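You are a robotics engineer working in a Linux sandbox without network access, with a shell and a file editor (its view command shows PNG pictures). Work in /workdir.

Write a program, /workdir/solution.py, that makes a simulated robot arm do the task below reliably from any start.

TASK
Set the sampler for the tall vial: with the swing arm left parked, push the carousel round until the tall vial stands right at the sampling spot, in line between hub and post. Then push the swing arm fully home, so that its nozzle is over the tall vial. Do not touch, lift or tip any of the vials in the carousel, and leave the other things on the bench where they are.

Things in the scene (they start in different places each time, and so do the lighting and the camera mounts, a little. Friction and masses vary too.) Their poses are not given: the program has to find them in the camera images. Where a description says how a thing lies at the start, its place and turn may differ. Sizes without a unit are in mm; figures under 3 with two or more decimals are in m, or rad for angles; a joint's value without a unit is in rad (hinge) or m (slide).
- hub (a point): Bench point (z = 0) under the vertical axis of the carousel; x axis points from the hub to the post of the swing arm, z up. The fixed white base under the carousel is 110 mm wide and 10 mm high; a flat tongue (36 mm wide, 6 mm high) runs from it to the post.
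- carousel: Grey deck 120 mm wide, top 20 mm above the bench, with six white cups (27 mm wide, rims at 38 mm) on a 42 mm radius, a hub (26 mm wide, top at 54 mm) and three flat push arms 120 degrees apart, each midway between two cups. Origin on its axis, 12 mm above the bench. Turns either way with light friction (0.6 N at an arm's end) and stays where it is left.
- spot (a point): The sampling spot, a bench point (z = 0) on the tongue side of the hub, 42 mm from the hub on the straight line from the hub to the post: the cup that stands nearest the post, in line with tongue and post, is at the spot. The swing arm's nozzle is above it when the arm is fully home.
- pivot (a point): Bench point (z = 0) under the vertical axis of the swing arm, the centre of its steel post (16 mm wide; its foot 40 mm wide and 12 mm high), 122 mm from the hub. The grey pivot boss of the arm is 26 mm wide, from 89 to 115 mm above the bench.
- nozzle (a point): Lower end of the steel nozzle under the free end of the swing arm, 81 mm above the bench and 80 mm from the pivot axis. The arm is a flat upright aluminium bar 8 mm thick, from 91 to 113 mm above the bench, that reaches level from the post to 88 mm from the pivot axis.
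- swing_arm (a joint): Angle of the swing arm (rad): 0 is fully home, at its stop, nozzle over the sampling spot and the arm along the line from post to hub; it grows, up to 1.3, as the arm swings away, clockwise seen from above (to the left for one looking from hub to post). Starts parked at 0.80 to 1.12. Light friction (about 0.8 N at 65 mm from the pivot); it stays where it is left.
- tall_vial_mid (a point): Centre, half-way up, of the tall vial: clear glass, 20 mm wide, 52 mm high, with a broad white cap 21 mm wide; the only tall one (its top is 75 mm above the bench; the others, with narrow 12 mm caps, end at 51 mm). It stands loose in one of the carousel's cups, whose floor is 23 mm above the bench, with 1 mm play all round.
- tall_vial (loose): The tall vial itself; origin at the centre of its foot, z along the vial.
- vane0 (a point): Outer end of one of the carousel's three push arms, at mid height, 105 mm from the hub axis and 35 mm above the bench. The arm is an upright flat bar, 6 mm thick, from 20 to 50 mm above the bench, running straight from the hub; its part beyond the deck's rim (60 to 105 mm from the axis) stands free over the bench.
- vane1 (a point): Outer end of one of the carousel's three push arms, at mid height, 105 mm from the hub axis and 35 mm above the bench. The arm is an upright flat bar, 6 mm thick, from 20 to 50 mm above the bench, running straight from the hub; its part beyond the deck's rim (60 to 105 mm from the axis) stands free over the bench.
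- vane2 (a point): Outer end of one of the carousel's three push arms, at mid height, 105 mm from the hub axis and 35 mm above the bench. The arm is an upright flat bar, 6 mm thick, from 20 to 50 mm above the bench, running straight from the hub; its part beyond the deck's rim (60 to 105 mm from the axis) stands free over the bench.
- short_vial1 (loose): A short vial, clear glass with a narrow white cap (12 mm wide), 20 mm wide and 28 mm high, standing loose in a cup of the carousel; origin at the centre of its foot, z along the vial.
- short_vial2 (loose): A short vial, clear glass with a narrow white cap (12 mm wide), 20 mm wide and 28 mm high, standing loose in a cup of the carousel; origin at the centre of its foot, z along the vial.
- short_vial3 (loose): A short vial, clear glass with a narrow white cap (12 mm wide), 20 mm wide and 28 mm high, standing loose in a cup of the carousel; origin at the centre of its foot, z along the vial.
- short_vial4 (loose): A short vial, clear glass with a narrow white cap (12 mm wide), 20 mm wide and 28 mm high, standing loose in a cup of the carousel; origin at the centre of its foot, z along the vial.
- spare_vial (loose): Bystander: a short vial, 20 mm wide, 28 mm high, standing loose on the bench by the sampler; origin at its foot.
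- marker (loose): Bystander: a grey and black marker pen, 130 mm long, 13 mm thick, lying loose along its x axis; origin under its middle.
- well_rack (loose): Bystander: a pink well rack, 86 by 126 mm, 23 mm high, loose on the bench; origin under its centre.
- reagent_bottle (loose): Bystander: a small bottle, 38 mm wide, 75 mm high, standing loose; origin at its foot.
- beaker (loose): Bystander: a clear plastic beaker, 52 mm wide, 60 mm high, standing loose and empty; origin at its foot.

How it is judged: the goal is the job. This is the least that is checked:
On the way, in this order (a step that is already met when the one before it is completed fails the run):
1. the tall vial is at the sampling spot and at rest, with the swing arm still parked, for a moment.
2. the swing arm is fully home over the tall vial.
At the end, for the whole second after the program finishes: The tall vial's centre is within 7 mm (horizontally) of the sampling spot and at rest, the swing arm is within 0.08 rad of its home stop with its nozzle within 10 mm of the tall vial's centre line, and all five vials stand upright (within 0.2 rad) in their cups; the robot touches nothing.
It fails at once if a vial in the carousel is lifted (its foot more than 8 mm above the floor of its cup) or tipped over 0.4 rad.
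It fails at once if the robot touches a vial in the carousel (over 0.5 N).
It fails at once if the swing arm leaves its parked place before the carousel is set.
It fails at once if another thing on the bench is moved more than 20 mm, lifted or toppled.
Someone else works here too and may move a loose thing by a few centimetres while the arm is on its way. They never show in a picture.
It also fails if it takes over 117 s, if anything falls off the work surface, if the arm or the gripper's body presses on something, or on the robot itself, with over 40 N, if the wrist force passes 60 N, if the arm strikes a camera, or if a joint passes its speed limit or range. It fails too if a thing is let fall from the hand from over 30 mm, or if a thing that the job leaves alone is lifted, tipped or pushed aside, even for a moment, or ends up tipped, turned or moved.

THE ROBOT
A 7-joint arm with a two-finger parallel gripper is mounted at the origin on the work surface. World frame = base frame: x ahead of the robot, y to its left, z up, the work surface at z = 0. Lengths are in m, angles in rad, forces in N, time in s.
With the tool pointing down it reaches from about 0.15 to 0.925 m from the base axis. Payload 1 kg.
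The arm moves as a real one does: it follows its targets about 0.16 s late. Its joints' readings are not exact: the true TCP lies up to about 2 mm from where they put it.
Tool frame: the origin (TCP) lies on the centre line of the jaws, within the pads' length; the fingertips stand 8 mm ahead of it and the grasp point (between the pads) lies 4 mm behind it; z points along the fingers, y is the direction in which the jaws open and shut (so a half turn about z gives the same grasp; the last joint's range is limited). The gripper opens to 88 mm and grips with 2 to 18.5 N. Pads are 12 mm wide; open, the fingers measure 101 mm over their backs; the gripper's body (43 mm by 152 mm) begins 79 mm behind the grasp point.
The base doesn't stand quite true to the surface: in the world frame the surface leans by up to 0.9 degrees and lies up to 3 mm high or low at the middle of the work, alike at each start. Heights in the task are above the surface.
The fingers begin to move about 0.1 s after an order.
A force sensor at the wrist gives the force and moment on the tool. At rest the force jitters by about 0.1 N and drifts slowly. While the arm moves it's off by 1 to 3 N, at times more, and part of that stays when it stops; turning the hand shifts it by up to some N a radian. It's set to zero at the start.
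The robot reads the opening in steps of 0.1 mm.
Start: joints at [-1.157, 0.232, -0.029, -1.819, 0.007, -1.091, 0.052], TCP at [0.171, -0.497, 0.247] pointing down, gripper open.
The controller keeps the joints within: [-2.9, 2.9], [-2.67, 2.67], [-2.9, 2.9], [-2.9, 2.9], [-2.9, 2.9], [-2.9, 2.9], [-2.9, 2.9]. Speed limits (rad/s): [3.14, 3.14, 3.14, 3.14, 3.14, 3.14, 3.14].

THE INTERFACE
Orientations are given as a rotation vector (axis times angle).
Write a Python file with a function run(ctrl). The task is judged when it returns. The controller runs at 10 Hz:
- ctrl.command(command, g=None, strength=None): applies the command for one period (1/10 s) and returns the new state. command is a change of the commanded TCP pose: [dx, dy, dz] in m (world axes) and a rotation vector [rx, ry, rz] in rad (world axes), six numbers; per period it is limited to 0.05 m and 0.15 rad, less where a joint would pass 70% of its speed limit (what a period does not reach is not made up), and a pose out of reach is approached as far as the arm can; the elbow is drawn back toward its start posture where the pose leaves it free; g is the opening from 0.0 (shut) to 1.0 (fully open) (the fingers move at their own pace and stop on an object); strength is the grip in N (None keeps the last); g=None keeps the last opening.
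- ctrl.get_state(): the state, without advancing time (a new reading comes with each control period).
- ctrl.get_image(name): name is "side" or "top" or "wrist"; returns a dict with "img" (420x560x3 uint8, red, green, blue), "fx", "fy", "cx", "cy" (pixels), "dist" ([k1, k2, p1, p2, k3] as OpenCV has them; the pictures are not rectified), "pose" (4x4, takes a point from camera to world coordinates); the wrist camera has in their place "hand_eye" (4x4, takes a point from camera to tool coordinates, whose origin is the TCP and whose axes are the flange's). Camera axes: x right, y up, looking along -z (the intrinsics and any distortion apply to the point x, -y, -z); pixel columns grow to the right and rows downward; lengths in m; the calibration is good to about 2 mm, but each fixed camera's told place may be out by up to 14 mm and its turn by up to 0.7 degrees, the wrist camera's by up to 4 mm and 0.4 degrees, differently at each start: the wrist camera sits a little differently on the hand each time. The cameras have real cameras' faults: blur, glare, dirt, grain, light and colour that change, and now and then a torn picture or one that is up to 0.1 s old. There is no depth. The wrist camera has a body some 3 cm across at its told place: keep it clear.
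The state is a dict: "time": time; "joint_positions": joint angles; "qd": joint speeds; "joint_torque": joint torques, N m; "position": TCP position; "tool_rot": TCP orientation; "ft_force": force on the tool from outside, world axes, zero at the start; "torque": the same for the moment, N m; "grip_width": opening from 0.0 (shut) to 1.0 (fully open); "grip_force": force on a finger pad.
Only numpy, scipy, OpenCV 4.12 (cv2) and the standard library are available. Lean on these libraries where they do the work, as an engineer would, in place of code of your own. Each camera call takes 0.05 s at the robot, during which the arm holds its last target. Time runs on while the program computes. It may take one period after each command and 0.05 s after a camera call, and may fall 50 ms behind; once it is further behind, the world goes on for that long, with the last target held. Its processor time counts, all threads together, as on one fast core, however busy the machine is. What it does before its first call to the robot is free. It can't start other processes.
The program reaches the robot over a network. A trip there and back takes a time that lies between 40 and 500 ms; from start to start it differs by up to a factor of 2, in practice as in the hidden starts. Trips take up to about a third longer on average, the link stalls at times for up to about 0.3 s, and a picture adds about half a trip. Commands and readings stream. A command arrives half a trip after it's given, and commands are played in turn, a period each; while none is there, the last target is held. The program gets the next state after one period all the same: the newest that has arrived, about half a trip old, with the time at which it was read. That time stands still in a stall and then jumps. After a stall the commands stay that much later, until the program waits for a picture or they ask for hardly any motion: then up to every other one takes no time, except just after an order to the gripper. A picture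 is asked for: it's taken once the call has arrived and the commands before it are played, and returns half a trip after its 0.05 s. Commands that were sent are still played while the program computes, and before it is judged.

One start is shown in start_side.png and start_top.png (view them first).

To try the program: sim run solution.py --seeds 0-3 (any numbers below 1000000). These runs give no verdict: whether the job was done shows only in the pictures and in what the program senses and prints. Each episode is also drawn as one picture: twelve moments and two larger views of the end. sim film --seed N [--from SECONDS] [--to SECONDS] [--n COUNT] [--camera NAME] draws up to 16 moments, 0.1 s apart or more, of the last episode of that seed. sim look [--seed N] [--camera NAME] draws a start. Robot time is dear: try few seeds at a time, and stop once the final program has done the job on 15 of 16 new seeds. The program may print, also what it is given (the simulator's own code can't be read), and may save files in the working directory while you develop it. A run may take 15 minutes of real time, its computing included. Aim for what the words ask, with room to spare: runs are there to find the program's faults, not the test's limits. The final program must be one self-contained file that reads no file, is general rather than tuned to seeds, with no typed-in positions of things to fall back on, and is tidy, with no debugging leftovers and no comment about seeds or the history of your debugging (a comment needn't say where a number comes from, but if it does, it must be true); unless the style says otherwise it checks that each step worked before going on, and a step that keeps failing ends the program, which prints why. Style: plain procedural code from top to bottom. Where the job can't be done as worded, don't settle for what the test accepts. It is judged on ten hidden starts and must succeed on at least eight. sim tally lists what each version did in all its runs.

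View /workdir/start_side.png

View /workdir/start_top.png

```bash
cd /workdir; ls -la; sim --help; nproc; python3 -c "import cv2,scipy,numpy;print(cv2.__version__,scipy.__version__,numpy.__version__)"
```

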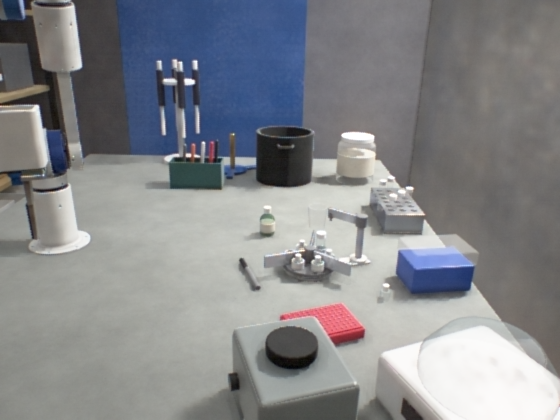

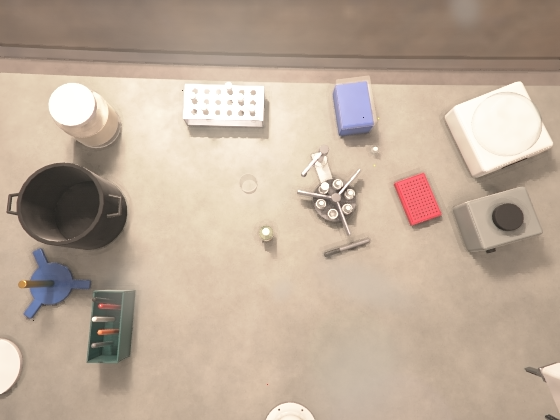

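```text
total 500
drwxr-xr-x  3 agent agent   4096 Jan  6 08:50 .
drwxr-xr-x 23 root  root    4096 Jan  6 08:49 ..
drwxr-xr-x  2 agent agent   4096 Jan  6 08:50 pics
-rw-r--r--  1 agent agent 250525 Jan  1  1970 start_side.png
-rw-r--r--  1 agent agent 242722 Jan  1  1970 start_top.png
usage: sim [-h] {run,look,film,tally} ...

positional arguments:
  {run,look,film,tally}

options:
  -h, --help            show this help message and exit
4
4.12.0 1.16.1 2.3.5
```

```bash
cd /workdir; for c in run look film tally; do sim $c --help; done; for s in 1 2 3 4 5 6; do sim look --seed $s; done; ls -la pics
```

```text
usage: sim run [-h] [--seeds SEEDS] [--film] program

positional arguments:
  program

options:
  -h, --help     show this help message and exit
  --seeds SEEDS
  --film
usage: sim look [-h] [--seed SEED] [--camera CAMERA]

options:
  -h, --help       show this help message and exit
  --seed SEED
  --camera CAMERA
usage: sim film [-h] [--seed SEED] [--from START] [--to STOP] [--n N]
                [--camera CAMERA]

options:
  -h, --help       show this help message and exit
  --seed SEED
  --from START
  --to STOP
  --n N
  --camera CAMERA
usage: sim tally [-h] [program]

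positional arguments:
  program

options:
  -h, --help  show this help message and exit
picture: /workdir/pics/look_1.png
picture: /workdir/pics/look_2.png
picture: /workdir/pics/look_3.png
picture: /workdir/pics/look_4.png
picture: /workdir/pics/look_5.png
picture: /workdir/pics/look_6.png
total 1412
drwxr-xr-x 2 agent agent   4096 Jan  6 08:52 .
drwxr-xr-x 3 agent agent   4096 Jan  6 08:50 ..
-rw-r--r-- 1 agent agent 220756 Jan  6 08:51 look_1.png
-rw-r--r-- 1 agent agent 236518 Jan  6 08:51 look_2.png
-rw-r--r-- 1 agent agent 224932 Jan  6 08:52 look_3.png
-rw-r--r-- 1 agent agent 262305 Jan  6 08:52 look_4.png
-rw-r--r-- 1 agent agent 257165 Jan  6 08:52 look_5.png
-rw-r--r-- 1 agent agent 227021 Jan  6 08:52 look_6.png
```

```bash
cd /workdir; python3 -c "
import cv2,numpy as np
I=[cv2.imread(f'pics/look_{i}.png') for i in range(1,7)]
print(I[0].shape)
cv2.imwrite('m.png',np.vstack([np.hstack(I[:3]),np.hstack(I[3:])]))"; for s in 1 2 3 4 5 6; do sim look --seed $s --camera top; done; ls pics
```

View /workdir/m.png

```text
(420, 560, 3)
picture: /workdir/pics/look_7.png
picture: /workdir/pics/look_8.png
picture: /workdir/pics/look_9.png
picture: /workdir/pics/look_10.png
picture: /workdir/pics/look_11.png
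picture: /workdir/pics/look_12.png
look_1.png
look_10.png
look_11.png
look_12.png
look_2.png
look_3.png
look_4.png
look_5.png
look_6.png
look_7.png
look_8.png
look_9.png
```

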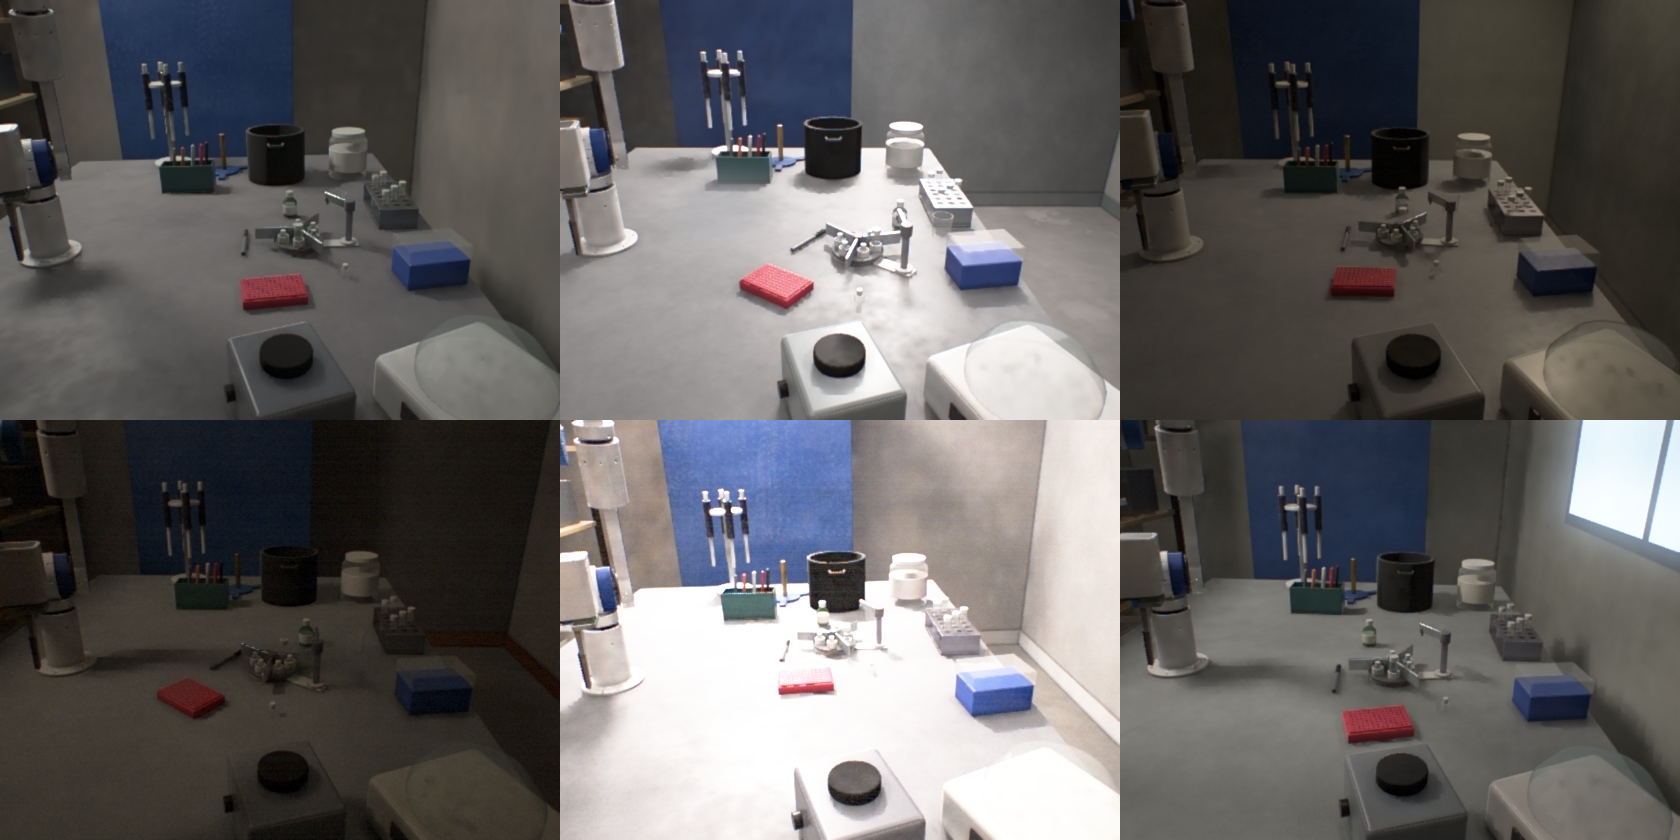

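```bash
cd /workdir; python3 -c "
import cv2,numpy as np
I=[cv2.resize(cv2.imread(f'pics/look_{i}.png')[90:300,200:480],None,fx=2.2,fy=2.2,interpolation=cv2.INTER_CUBIC) for i in range(7,13)]
cv2.imwrite('m.png',np.vstack([np.hstack(I[:3]),np.hstack(I[3:])]))"; sim look --seed 1 --camera wrist
```

View /workdir/m.png

View /workdir/pics/look_13.png

```text
picture: /workdir/pics/look_13.png
```

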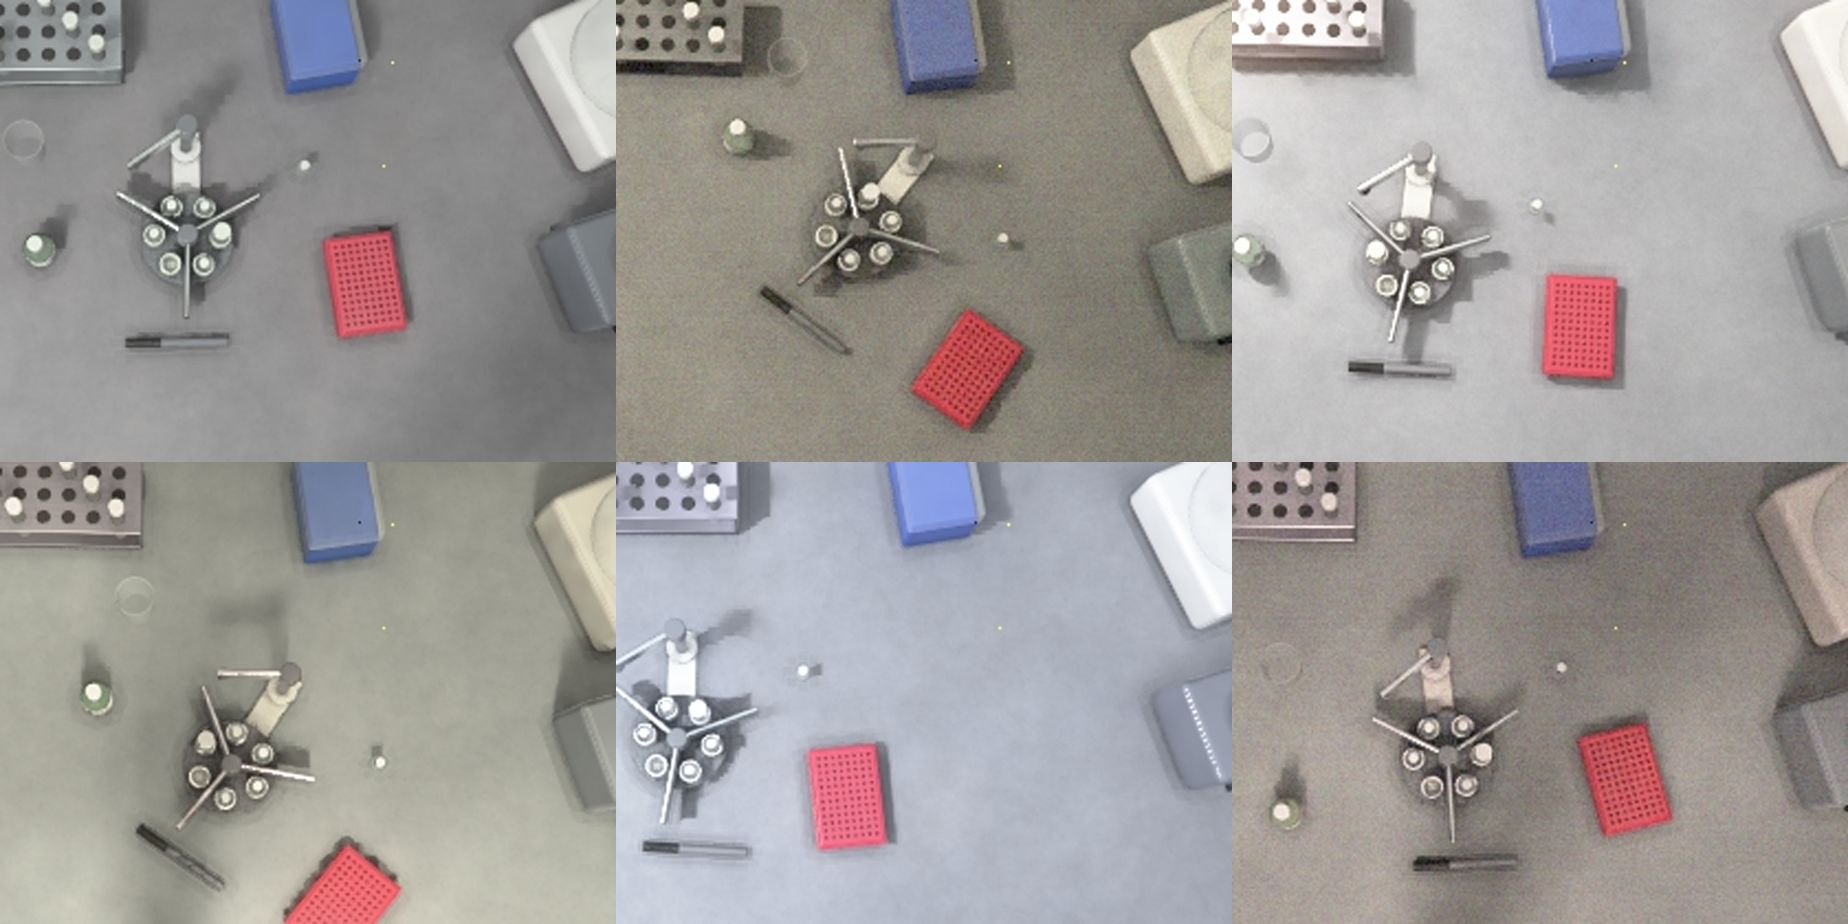

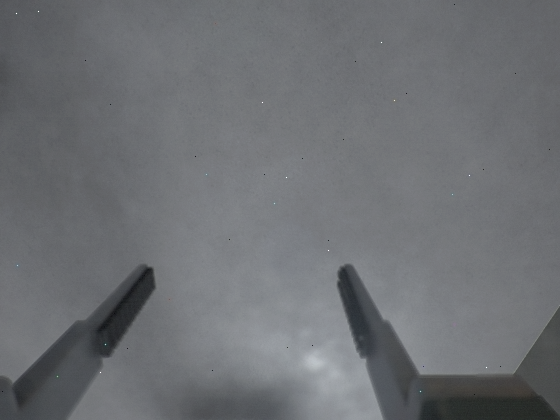

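```bash
cd /workdir; mkdir -p data; cat > probe0.py <<'E'
import numpy as np, pickle, time
def run(ctrl):
    np.set_printoptions(precision=4,suppress=True)
    s=ctrl.get_state(); print(s)
    D={}
    for n in ("top","side","wrist"):
        im=ctrl.get_image(n); D[n]=im
        print(n,{k:v for k,v in im.items() if k!="img"}, ctrl.get_state()["time"])
    pickle.dump(D,open("data/p0.pkl","wb"))
    for i in range(12):
        s=ctrl.command([0,0,0.01 if i<3 else 0,0,0,0],g=0.0); print(s["time"],s["position"],s["grip_width"])
E
sim run probe0.py --seeds 0; ls pics data
```

```text
seed 0: ran (4.13 s)
  peaks (forces smoothed over 0.04 s; joint_speed as a share of its limit): {'wrist_N': 0.3, 'joint_speed': 0.07}
  printed:
    {'time': 0.0, 'joint_positions': array([-1.1565,  0.2315, -0.0286, -1.8203,  0.0076, -1.0907,  0.0521]), 'qd': array([-0.0004, -0.0004, -0.0006, -0.    ,  0.0005,  0.0017,  0.0004]), 'joint_torque': array([ -0.005 , -13.3358,  -0.3666,   5.8167,  -0.224 ,   0.0142,
             0.0207]), 'position': array([ 0.1705, -0.4961,  0.2461]), 'tool_rot': array([-2.5564,  1.825 ,  0.0009]), 'ft_force': array([0., 0., 0.]), 'torque': array([-0.0035, -0.0023, -0.0053]), 'grip_force': 0.0, 'grip_width': 1.0005447117566952}
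    top {'fx': 437.675, 'fy': 437.675, 'cx': 276.96250000000003, 'cy': 208.625, 'dist': array([0.069, 0.   , 0.   , 0.   , 0.   ]), 'pose': array([[-0.013 ,  0.9896, -0.1433,  0.3953],
           [-0.9999, -0.0118,  0.0092,  0.0395],
           [ 0.0074,  0.1434,  0.9896,  1.2149],
           [ 0.    ,  0.    ,  0.    ,  1.    ]])} 0.3167
    side {'fx': 468.57124999999996, 'fy': 468.57124999999996, 'cx': 279.5, 'cy': 209.5, 'dist': array([0., 0., 0., 0., 0.]), 'pose': array([[ 0.9999, -0.0028, -0.0102,  0.5443],
           [-0.0085,  0.3603, -0.9328, -1.0334],
           [ 0.0063,  0.9328,  0.3603,  0.4929],
           [ 0.    ,  0.    ,  0.    ,  1.    ]])} 0.825
    wrist {'fx': 342.46625, 'fy': 341.97625, 'cx': 279.59625, 'cy': 205.88625000000002, 'dist': array([-0.0549,  0.062 ,  0.0002, -0.    , -0.021 ]), 'hand_eye': array([[ 0.0004,  0.956 ,  0.2933,  0.0774],
           [ 1.    , -0.0006,  0.0003,  0.0138],
           [ 0.0005,  0.2933, -0.956 , -0.1387],
           [ 0.    ,  0.    ,  0.    ,  1.    ]])} 1.25
    1.3333 [ 0.1704 -0.4961  0.2461] 1.0005447117566952
    1.4333 [ 0.1704 -0.4961  0.2461] 1.0005447117566952
    1.5833 [ 0.1705 -0.4961  0.2461] 1.0005447117566952
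    1.6917 [ 0.1701 -0.4953  0.2478] 0.9759986382206082
    1.7667 [ 0.1702 -0.4955  0.2528] 0.8532682705401724
    1.8667 [ 0.1704 -0.4962  0.2622] 0.6487176577394462
    1.95 [ 0.1705 -0.4967  0.2702] 0.47338856105310934
    2.075 [ 0.1705 -0.4969  0.2757] 0.208057194734453
    2.1417 [ 0.1704 -0.4966  0.2761] 0.0713004993191103
    2.2917 [ 0.1706 -0.4963  0.2762] 0.005844303222877893
    2.3417 [ 0.1705 -0.4964  0.2763] 0.005844303222877893
    2.4417 [ 0.1705 -0.4964  0.2764] 0.005844303222877893
seed 0 drawn, picture: /workdir/pics/film_1_0.png
1 run
data:
p0.pkl

pics:
film_1_0.png
look_1.png
look_10.png
look_11.png
look_12.png
look_13.png
look_2.png
look_3.png
look_4.png
look_5.png
look_6.png
look_7.png
look_8.png
look_9.png
```

View /workdir/pics/film_1_0.png

```bash
cd /workdir; for s in 7 8 9 10 11 12 13 14 15 16 17 18 19 20 21 22 23 24; do sim look --seed $s --camera top; done | tail -1; python3 -c "
import cv2,numpy as np
I=[cv2.resize(cv2.imread(f'pics/look_{i}.png')[90:300,160:440],None,fx=1.1,fy=1.1,interpolation=cv2.INTER_CUBIC) for i in range(14,32)]
cv2.imwrite('m.png',np.vstack([np.hstack(I[:6]),np.hstack(I[6:12]),np.hstack(I[12:])]))"
```

View /workdir/m.png

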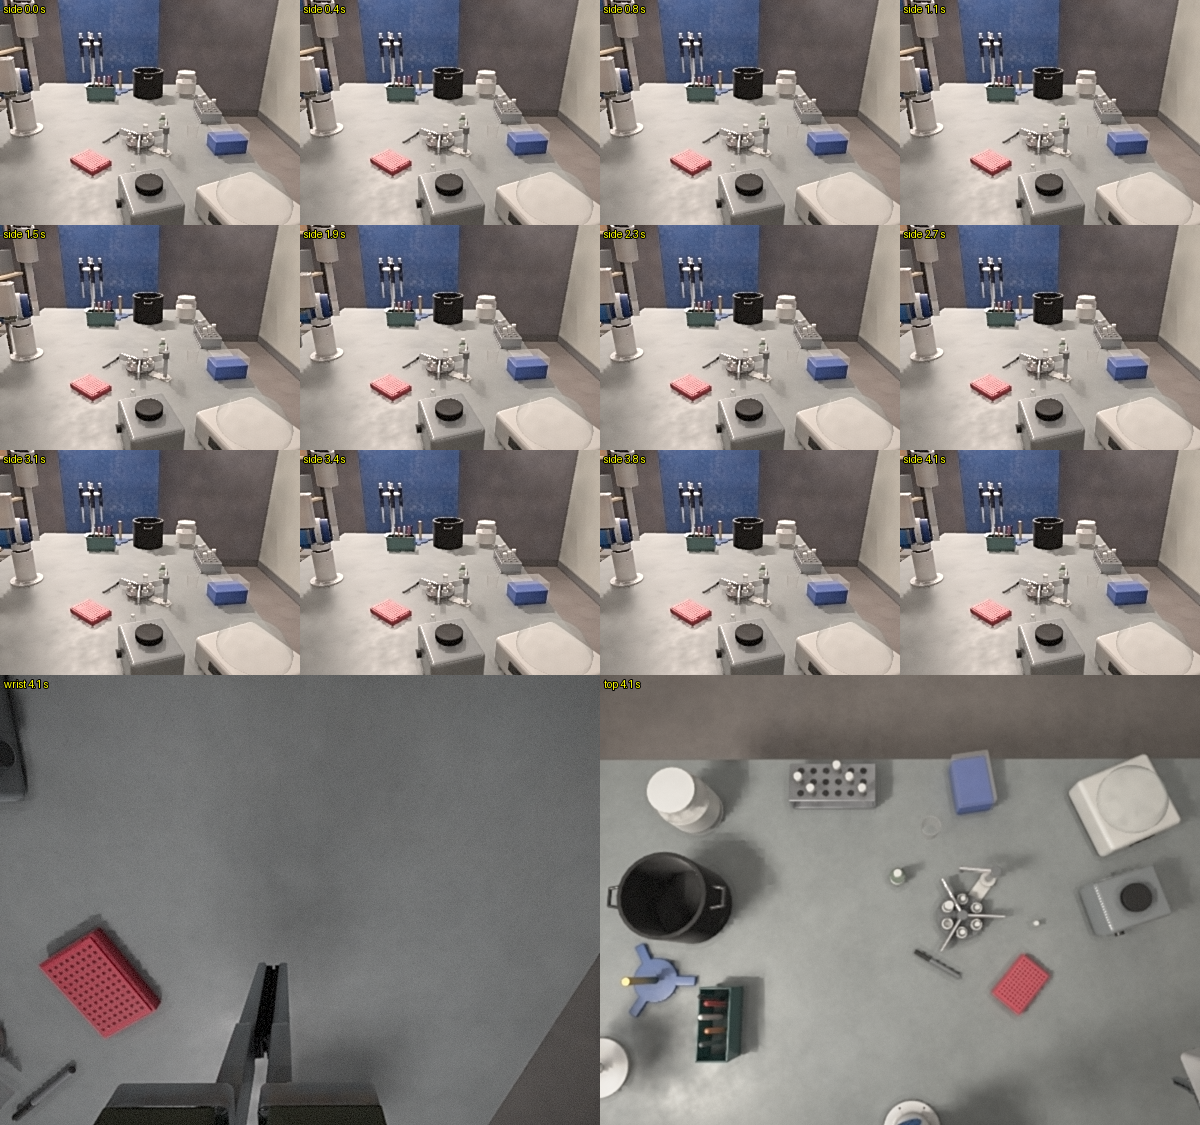

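```text
picture: /workdir/pics/look_31.png
```

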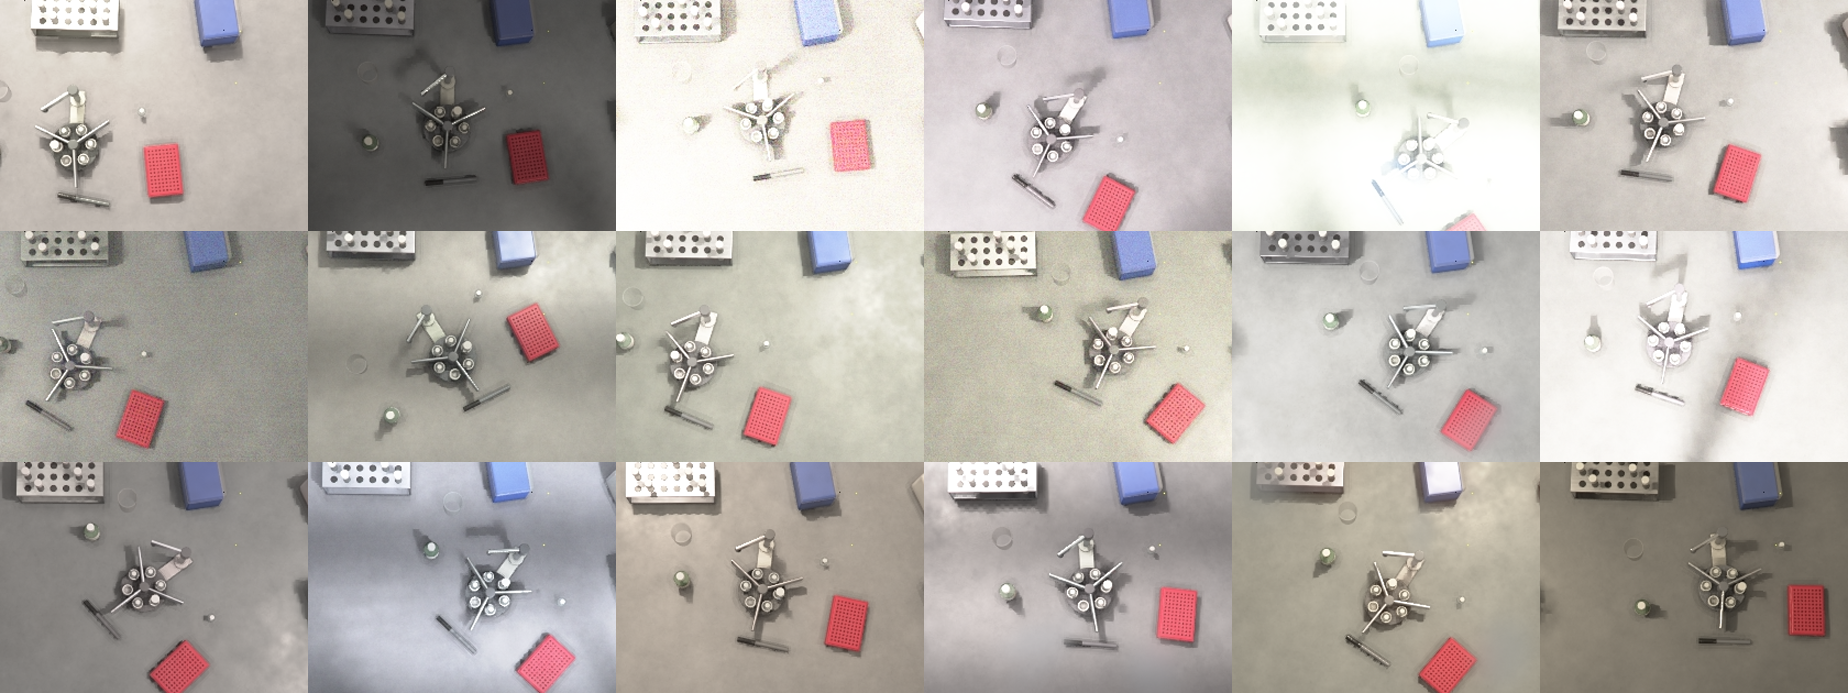

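```bash
cd /workdir; cat > coarse.py <<'E'
import numpy as np, cv2
from scipy.spatial.transform import Rotation as Rot
def project(view,P):
    c=(P-view["t"])@view["R"]*[1,-1,-1]
    x,y=c[...,0]/c[...,2],c[...,1]/c[...,2]
    k1,k2,p1,p2,k3=view["dist"]; r2=x*x+y*y
    f=1+r2*(k1+r2*(k2+r2*k3))
    return np.stack([view["fx"]*(x*f+2*p1*x*y+p2*(r2+2*x*x))+view["cx"],view["fy"]*(y*f+p1*(r2+2*y*y)+2*p2*x*y)+view["cy"]],-1)
def orient(g,floor):
    gx=cv2.Sobel(g,cv2.CV_32F,1,0)/8; gy=cv2.Sobel(g,cv2.CV_32F,0,1)/8
    m=gx*gx+gy*gy
    if floor is None: floor=(2*np.sqrt(np.median(m))+1.5)
    return np.dstack([gx*gx-gy*gy,2*gx*gy])/(m+floor**2)[...,None]
def find(view,res=0.002):
    xs=np.arange(0.15,0.95,res); ys=np.arange(-0.5,0.5,res)
    X,Y=np.meshgrid(xs,ys)
    uv=project(view,np.dstack([X,Y,np.full_like(X,0.042)])).astype(np.float32)
    g=cv2.remap(cv2.cvtColor(view["img"],cv2.COLOR_RGB2GRAY).astype(np.float32),uv[...,0],uv[...,1],cv2.INTER_CUBIC,borderMode=cv2.BORDER_REPLICATE)
    F=orient(cv2.GaussianBlur(g,(0,0),0.7),None).astype(np.float32)
    n=int(0.112/res); best=None
    S=[]
    for a in np.radians(np.arange(0,120,5)):
        T=np.zeros((4*(2*n+1),)*2,np.uint8); k=4/res; c=T.shape[0]/2-.5
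        pt=lambda r,b:(int(round(c+k*r*np.cos(b))),int(round(c+k*r*np.sin(b))))
        cv2.circle(T,pt(0,0),int(k*.059),0,-1)
        T[:]=100; cv2.circle(T,pt(0,0),int(k*.059),40,-1)
        for i in range(6): cv2.circle(T,pt(.042,a+np.radians(30+60*i)),int(k*.0135),200,-1)
        for i in range(3): cv2.line(T,pt(.013,a+i*2*np.pi/3),pt(.102,a+i*2*np.pi/3),200,int(k*.006))
        T=cv2.resize(T.astype(np.float32),None,fx=.25,fy=.25,interpolation=cv2.INTER_AREA)
        K=orient(cv2.GaussianBlur(T,(0,0),0.9),12).astype(np.float32)
        S.append(cv2.matchTemplate(F,K,cv2.TM_CCORR)/(K*K).sum())
    S=np.array(S); i,r,c=np.unravel_index(S.argmax(),S.shape)
    M=S.max(0); s=M[r,c]; M[max(r-20,0):r+20,max(c-20,0):c+20]=0
    return xs[c+n],ys[r+n],np.radians(5*i),s,M.max()
if __name__=="__main__":
    import pickle,time
    v=pickle.load(open("data/p0.pkl","rb"))["top"]; v["R"]=v["pose"][:3,:3]; v["t"]=v["pose"][:3,3]
    for i in list(range(7,13))+list(range(14,32)):
        v["img"]=cv2.imread(f"pics/look_{i}.png")[...,::-1].copy(); t=time.process_time()
        r=find(v); print(i,np.round(r,3),np.round(project(v,np.array([r[0],r[1],.042]))),round(time.process_time()-t,2))
E
python3 coarse.py
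```

```text
7 [0.598 0.008 1.047 0.764 0.244] [284. 197.] 1.49
8 [ 0.606 -0.06   0.175  0.668  0.209] [309. 193.] 1.18
9 [0.566 0.02  0.785 0.759 0.255] [280. 208.] 1.32
10 [ 0.514 -0.046  0.349  0.783  0.229] [305. 227.] 1.61
11 [0.548 0.162 0.873 0.824 0.24 ] [228. 216.] 1.2
12 [ 0.524 -0.026  1.134  0.661  0.217] [297. 223.] 1.18
14 [0.532 0.166 1.134 0.754 0.216] [226. 221.] 1.21
15 [0.576 0.002 0.96  0.739 0.201] [287. 205.] 1.2
16 [ 0.59  -0.014  1.222  0.671  0.185] [293. 199.] 1.17
17 [0.544 0.034 0.611 0.793 0.224] [275. 216.] 1.18
18 [ 0.494 -0.116  0.     0.573  0.211] [331. 234.] 1.22
19 [0.584 0.042 0.611 0.807 0.254] [272. 202.] 1.19
20 [0.556 0.172 0.436 0.729 0.212] [224. 213.] 1.19
21 [ 0.576 -0.01   1.658  0.728  0.213] [291. 204.] 1.35
22 [0.566 0.158 0.698 0.755 0.215] [229. 209.] 1.28
23 [ 0.592 -0.12   0.611  0.705  0.225] [332. 198.] 1.19
24 [ 0.588 -0.09   0.524  0.764  0.26 ] [321. 200.] 1.4
25 [0.614 0.028 0.873 0.747 0.243] [277. 191.] 1.72
26 [ 0.578 -0.008  0.087  0.781  0.244] [290. 204.] 1.76
27 [ 0.562 -0.1    0.524  0.752  0.218] [324. 209.] 1.7
28 [ 0.572 -0.014  0.785  0.784  0.225] [293. 206.] 1.73
29 [ 0.572 -0.06   1.222  0.784  0.236] [310. 206.] 1.73
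30 [ 0.546 -0.04   0.349  0.787  0.242] [302. 215.] 1.58
31 [ 0.578 -0.104  0.96   0.802  0.229] [326. 203.] 1.21
```

```bash
cd /workdir; (sed '/^if __name__/,$d' coarse.py; cat <<'E'
import pickle,time
def down(yaw): return Rot.from_euler("z",yaw)*Rot.from_euler("x",np.pi)
def run(ctrl):
    np.set_printoptions(precision=4,suppress=True)
    s=ctrl.get_state(); p=np.array(s["position"]); x=Rot.from_rotvec(s["tool_rot"]); R=x; x=x.apply([1,0,0]); yaw=np.arctan2(x[1],x[0])
    v=ctrl.get_image("top"); v["R"]=v["pose"][:3,:3]; v["t"]=v["pose"][:3,3]
    hx,hy,a,sc,_=find(v); print(hx,hy,a,sc)
    D=dict(top=v,side=ctrl.get_image("side"),coarse=(hx,hy,a),w=[])
    b=np.arctan2(hy,hx)
    for y in (b-np.pi/2,b,b+np.pi/2):
        q=np.array([hx-0.045*np.cos(y),hy-0.045*np.sin(y),0.19])
        n=int(max(np.linalg.norm(q-p)/0.025,abs(y-yaw)/0.09))+1
        p0,y0=p.copy(),yaw
        for i in range(1,n+1):
            f=.5-.5*np.cos(np.pi*i/n); pn=p0+f*(q-p0); yaw=y0+f*(y-y0); Rn=down(yaw)
            s=ctrl.command(np.r_[pn-p,(Rn*R.inv()).as_rotvec()],g=0.0); p,R=pn,Rn
        for i in range(10):
            s=ctrl.command(np.zeros(6))
            if i%3==0: print(round(s["time"],2),s["position"]-p,(Rot.from_rotvec(s["tool_rot"])*R.inv()).as_rotvec(),s["ft_force"])
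        im=ctrl.get_image("wrist"); s=ctrl.get_state(); print(s["time"],s["position"]-p,s["joint_positions"]); D["w"].append((im,s))
    pickle.dump(D,open("data/v_%d_%d.pkl"%(hx*1000,hy*1000),"wb"))
E
) > probe1.py; sim run probe1.py --seeds 4-5;  sim run probe1.py --seeds 11 | tail -3; ls data
```

```text
seed 4: ran (13.47 s, 0.47 s of it while the program computed)
  peaks (forces smoothed over 0.04 s; joint_speed as a share of its limit): {'wrist_N': 0.3, 'joint_speed': 0.45}
  printed:
    0.5060000000000003 -0.02599999999999958 0.3490658503988659 0.80772763
    3.9 [-0.0227 -0.0333  0.0045] [-0.0015 -0.0009  0.0266] [-1.1267 -0.0427 -1.464 ]
    4.21 [-0.0028 -0.0026  0.0011] [-0.0006 -0.0007  0.0061] [ 0.4438  0.1965 -0.3048]
    4.42 [-0.0004 -0.0007  0.0005] [-0.0012 -0.      0.0003] [0.336  0.141  0.1092]
    4.81 [ 0.     -0.0006  0.0004] [-0.0009  0.0002 -0.0004] [ 0.1     0.0484 -0.0256]
    5.3833 [ 0.     -0.0004  0.0004] [-0.0615  0.236   0.1873 -1.9538 -0.0543 -0.9569  1.7742]
    7.26 [0.0078 0.0058 0.0002] [-0.0002 -0.0004 -0.2201] [0.4772 0.2206 0.3135]
    7.56 [0.0022 0.0007 0.0002] [ 0.0002 -0.0005 -0.0324] [0.9811 0.0387 0.3669]
    7.86 [ 0.0003 -0.0004  0.0002] [-0.0001 -0.0003 -0.0012] [ 1.1999  0.0644 -0.1409]
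    8.19 [-0.0004 -0.0004  0.0008] [-0.0004 -0.0013  0.0001] [ 0.9585 -0.089  -0.1482]
    8.7 [ 0.0001 -0.0004  0.0004] [-0.0803  0.1644  0.1068 -2.0459 -0.0221 -0.9314  0.0896]
    10.62 [-0.0041  0.004   0.0003] [ 0.0007 -0.0009 -0.1579] [ 0.8454  0.5684 -0.1091]
    10.9 [-0.      0.0006  0.0003] [ 0.0009 -0.0009 -0.0173] [0.6479 0.7869 0.0907]
    11.2 [ 0.0001 -0.0006  0.0004] [ 0.0008 -0.0004 -0.0008] [ 1.2835  0.7118 -0.2435]
    11.53 [ 0.0001 -0.0004  0.0004] [ 0.0008 -0.0002  0.    ] [ 1.2301  0.8019 -0.0887]
    11.9917 [ 0.0001 -0.0004  0.0004] [-0.1651  0.2455  0.1001 -1.9409 -0.0288 -0.9564 -1.5709]
seed 5: ran (13.95 s, 0.78 s of it while the program computed)
  peaks (forces smoothed over 0.04 s; joint_speed as a share of its limit): {'wrist_N': 0.22, 'joint_speed': 0.44}
  printed:
    0.5320000000000004 0.1660000000000006 0.8726646259971648 0.7947049
    4.87 [-0.009  -0.0134  0.0022] [-0.0002 -0.0011  0.0057] [-1.1905  0.7046 -0.0908]
    5.12 [-0.0011 -0.0016  0.0006] [-0.001  -0.0005  0.0012] [0.3569 0.4659 0.1033]
    5.43 [-0.0001 -0.0008  0.0005] [-0.0012  0.     -0.0005] [ 0.3028 -0.156   0.3182]
    5.76 [-0.     -0.0005  0.0004] [-0.0011  0.0002 -0.0001] [ 0.1847 -0.344  -0.1031]
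    6.1583 [ 0.0001 -0.0005  0.0004] [ 0.2245  0.3136  0.2648 -1.8492 -0.0977 -0.9916  1.799 ]
    8.07 [0.003  0.0051 0.0001] [ 0.0005 -0.0004 -0.1121] [ 0.6426 -0.7553  0.0277]
    8.36 [0.0012 0.0002 0.0001] [ 0.0005 -0.0004 -0.0091] [ 0.216  -0.4217  0.088 ]
    8.67 [-0.0008 -0.0007 -0.    ] [-0.0005  0.0004 -0.0001] [ 0.3213 -0.6167 -0.1044]
    8.96 [-0.0001 -0.0004  0.0009] [ 0.0002 -0.0017  0.0001] [-0.3727 -0.6246  0.3349]
    9.2833 [ 0.0001 -0.0004  0.0004] [ 0.2038  0.2414  0.1869 -1.9465 -0.0546 -0.9576  0.1144]
    11.28 [-0.0036  0.0013  0.0003] [ 0.0008 -0.0007 -0.1101] [ 0.2582 -0.1793 -0.8323]
    11.57 [ 0.     -0.0002  0.0003] [ 0.0011 -0.0004 -0.008 ] [ 0.6555 -0.9886 -0.1534]
    11.82 [ 0.0001 -0.0005  0.0004] [ 0.0009 -0.0001 -0.0005] [ 0.2681 -0.9681  0.1899]
    12.17 [ 0.0001 -0.0004  0.0004] [0.0008 0.0001 0.0001] [ 0.4282 -1.0244  0.0765]
    12.5583 [ 0.     -0.0005  0.0004] [ 0.1384  0.3216  0.1713 -1.8348 -0.0636 -0.9905 -1.5372]
seed 4 drawn, picture: /workdir/pics/film_3_4.png
seed 5 drawn, picture: /workdir/pics/film_3_5.png
2 run
    10.9583 [ 0.0001 -0.0004  0.0004] [-0.2932  0.2146  0.0694 -1.9824 -0.0172 -0.9451 -1.5831]
seed 11 drawn, picture: /workdir/pics/film_4_11.png
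1 run
p0.pkl
v_476_-97.pkl
v_506_-25.pkl
v_532_166.pkl
```

```bash
cd /workdir; python3 -c "
import cv2,numpy as np,pickle,glob
cv2.imwrite('m.png',np.vstack([np.hstack([w[0]['img'][...,::-1] for w in pickle.load(open(f,'rb'))['w']]) for f in sorted(glob.glob('data/v_*'))]))"
```

View /workdir/m.png

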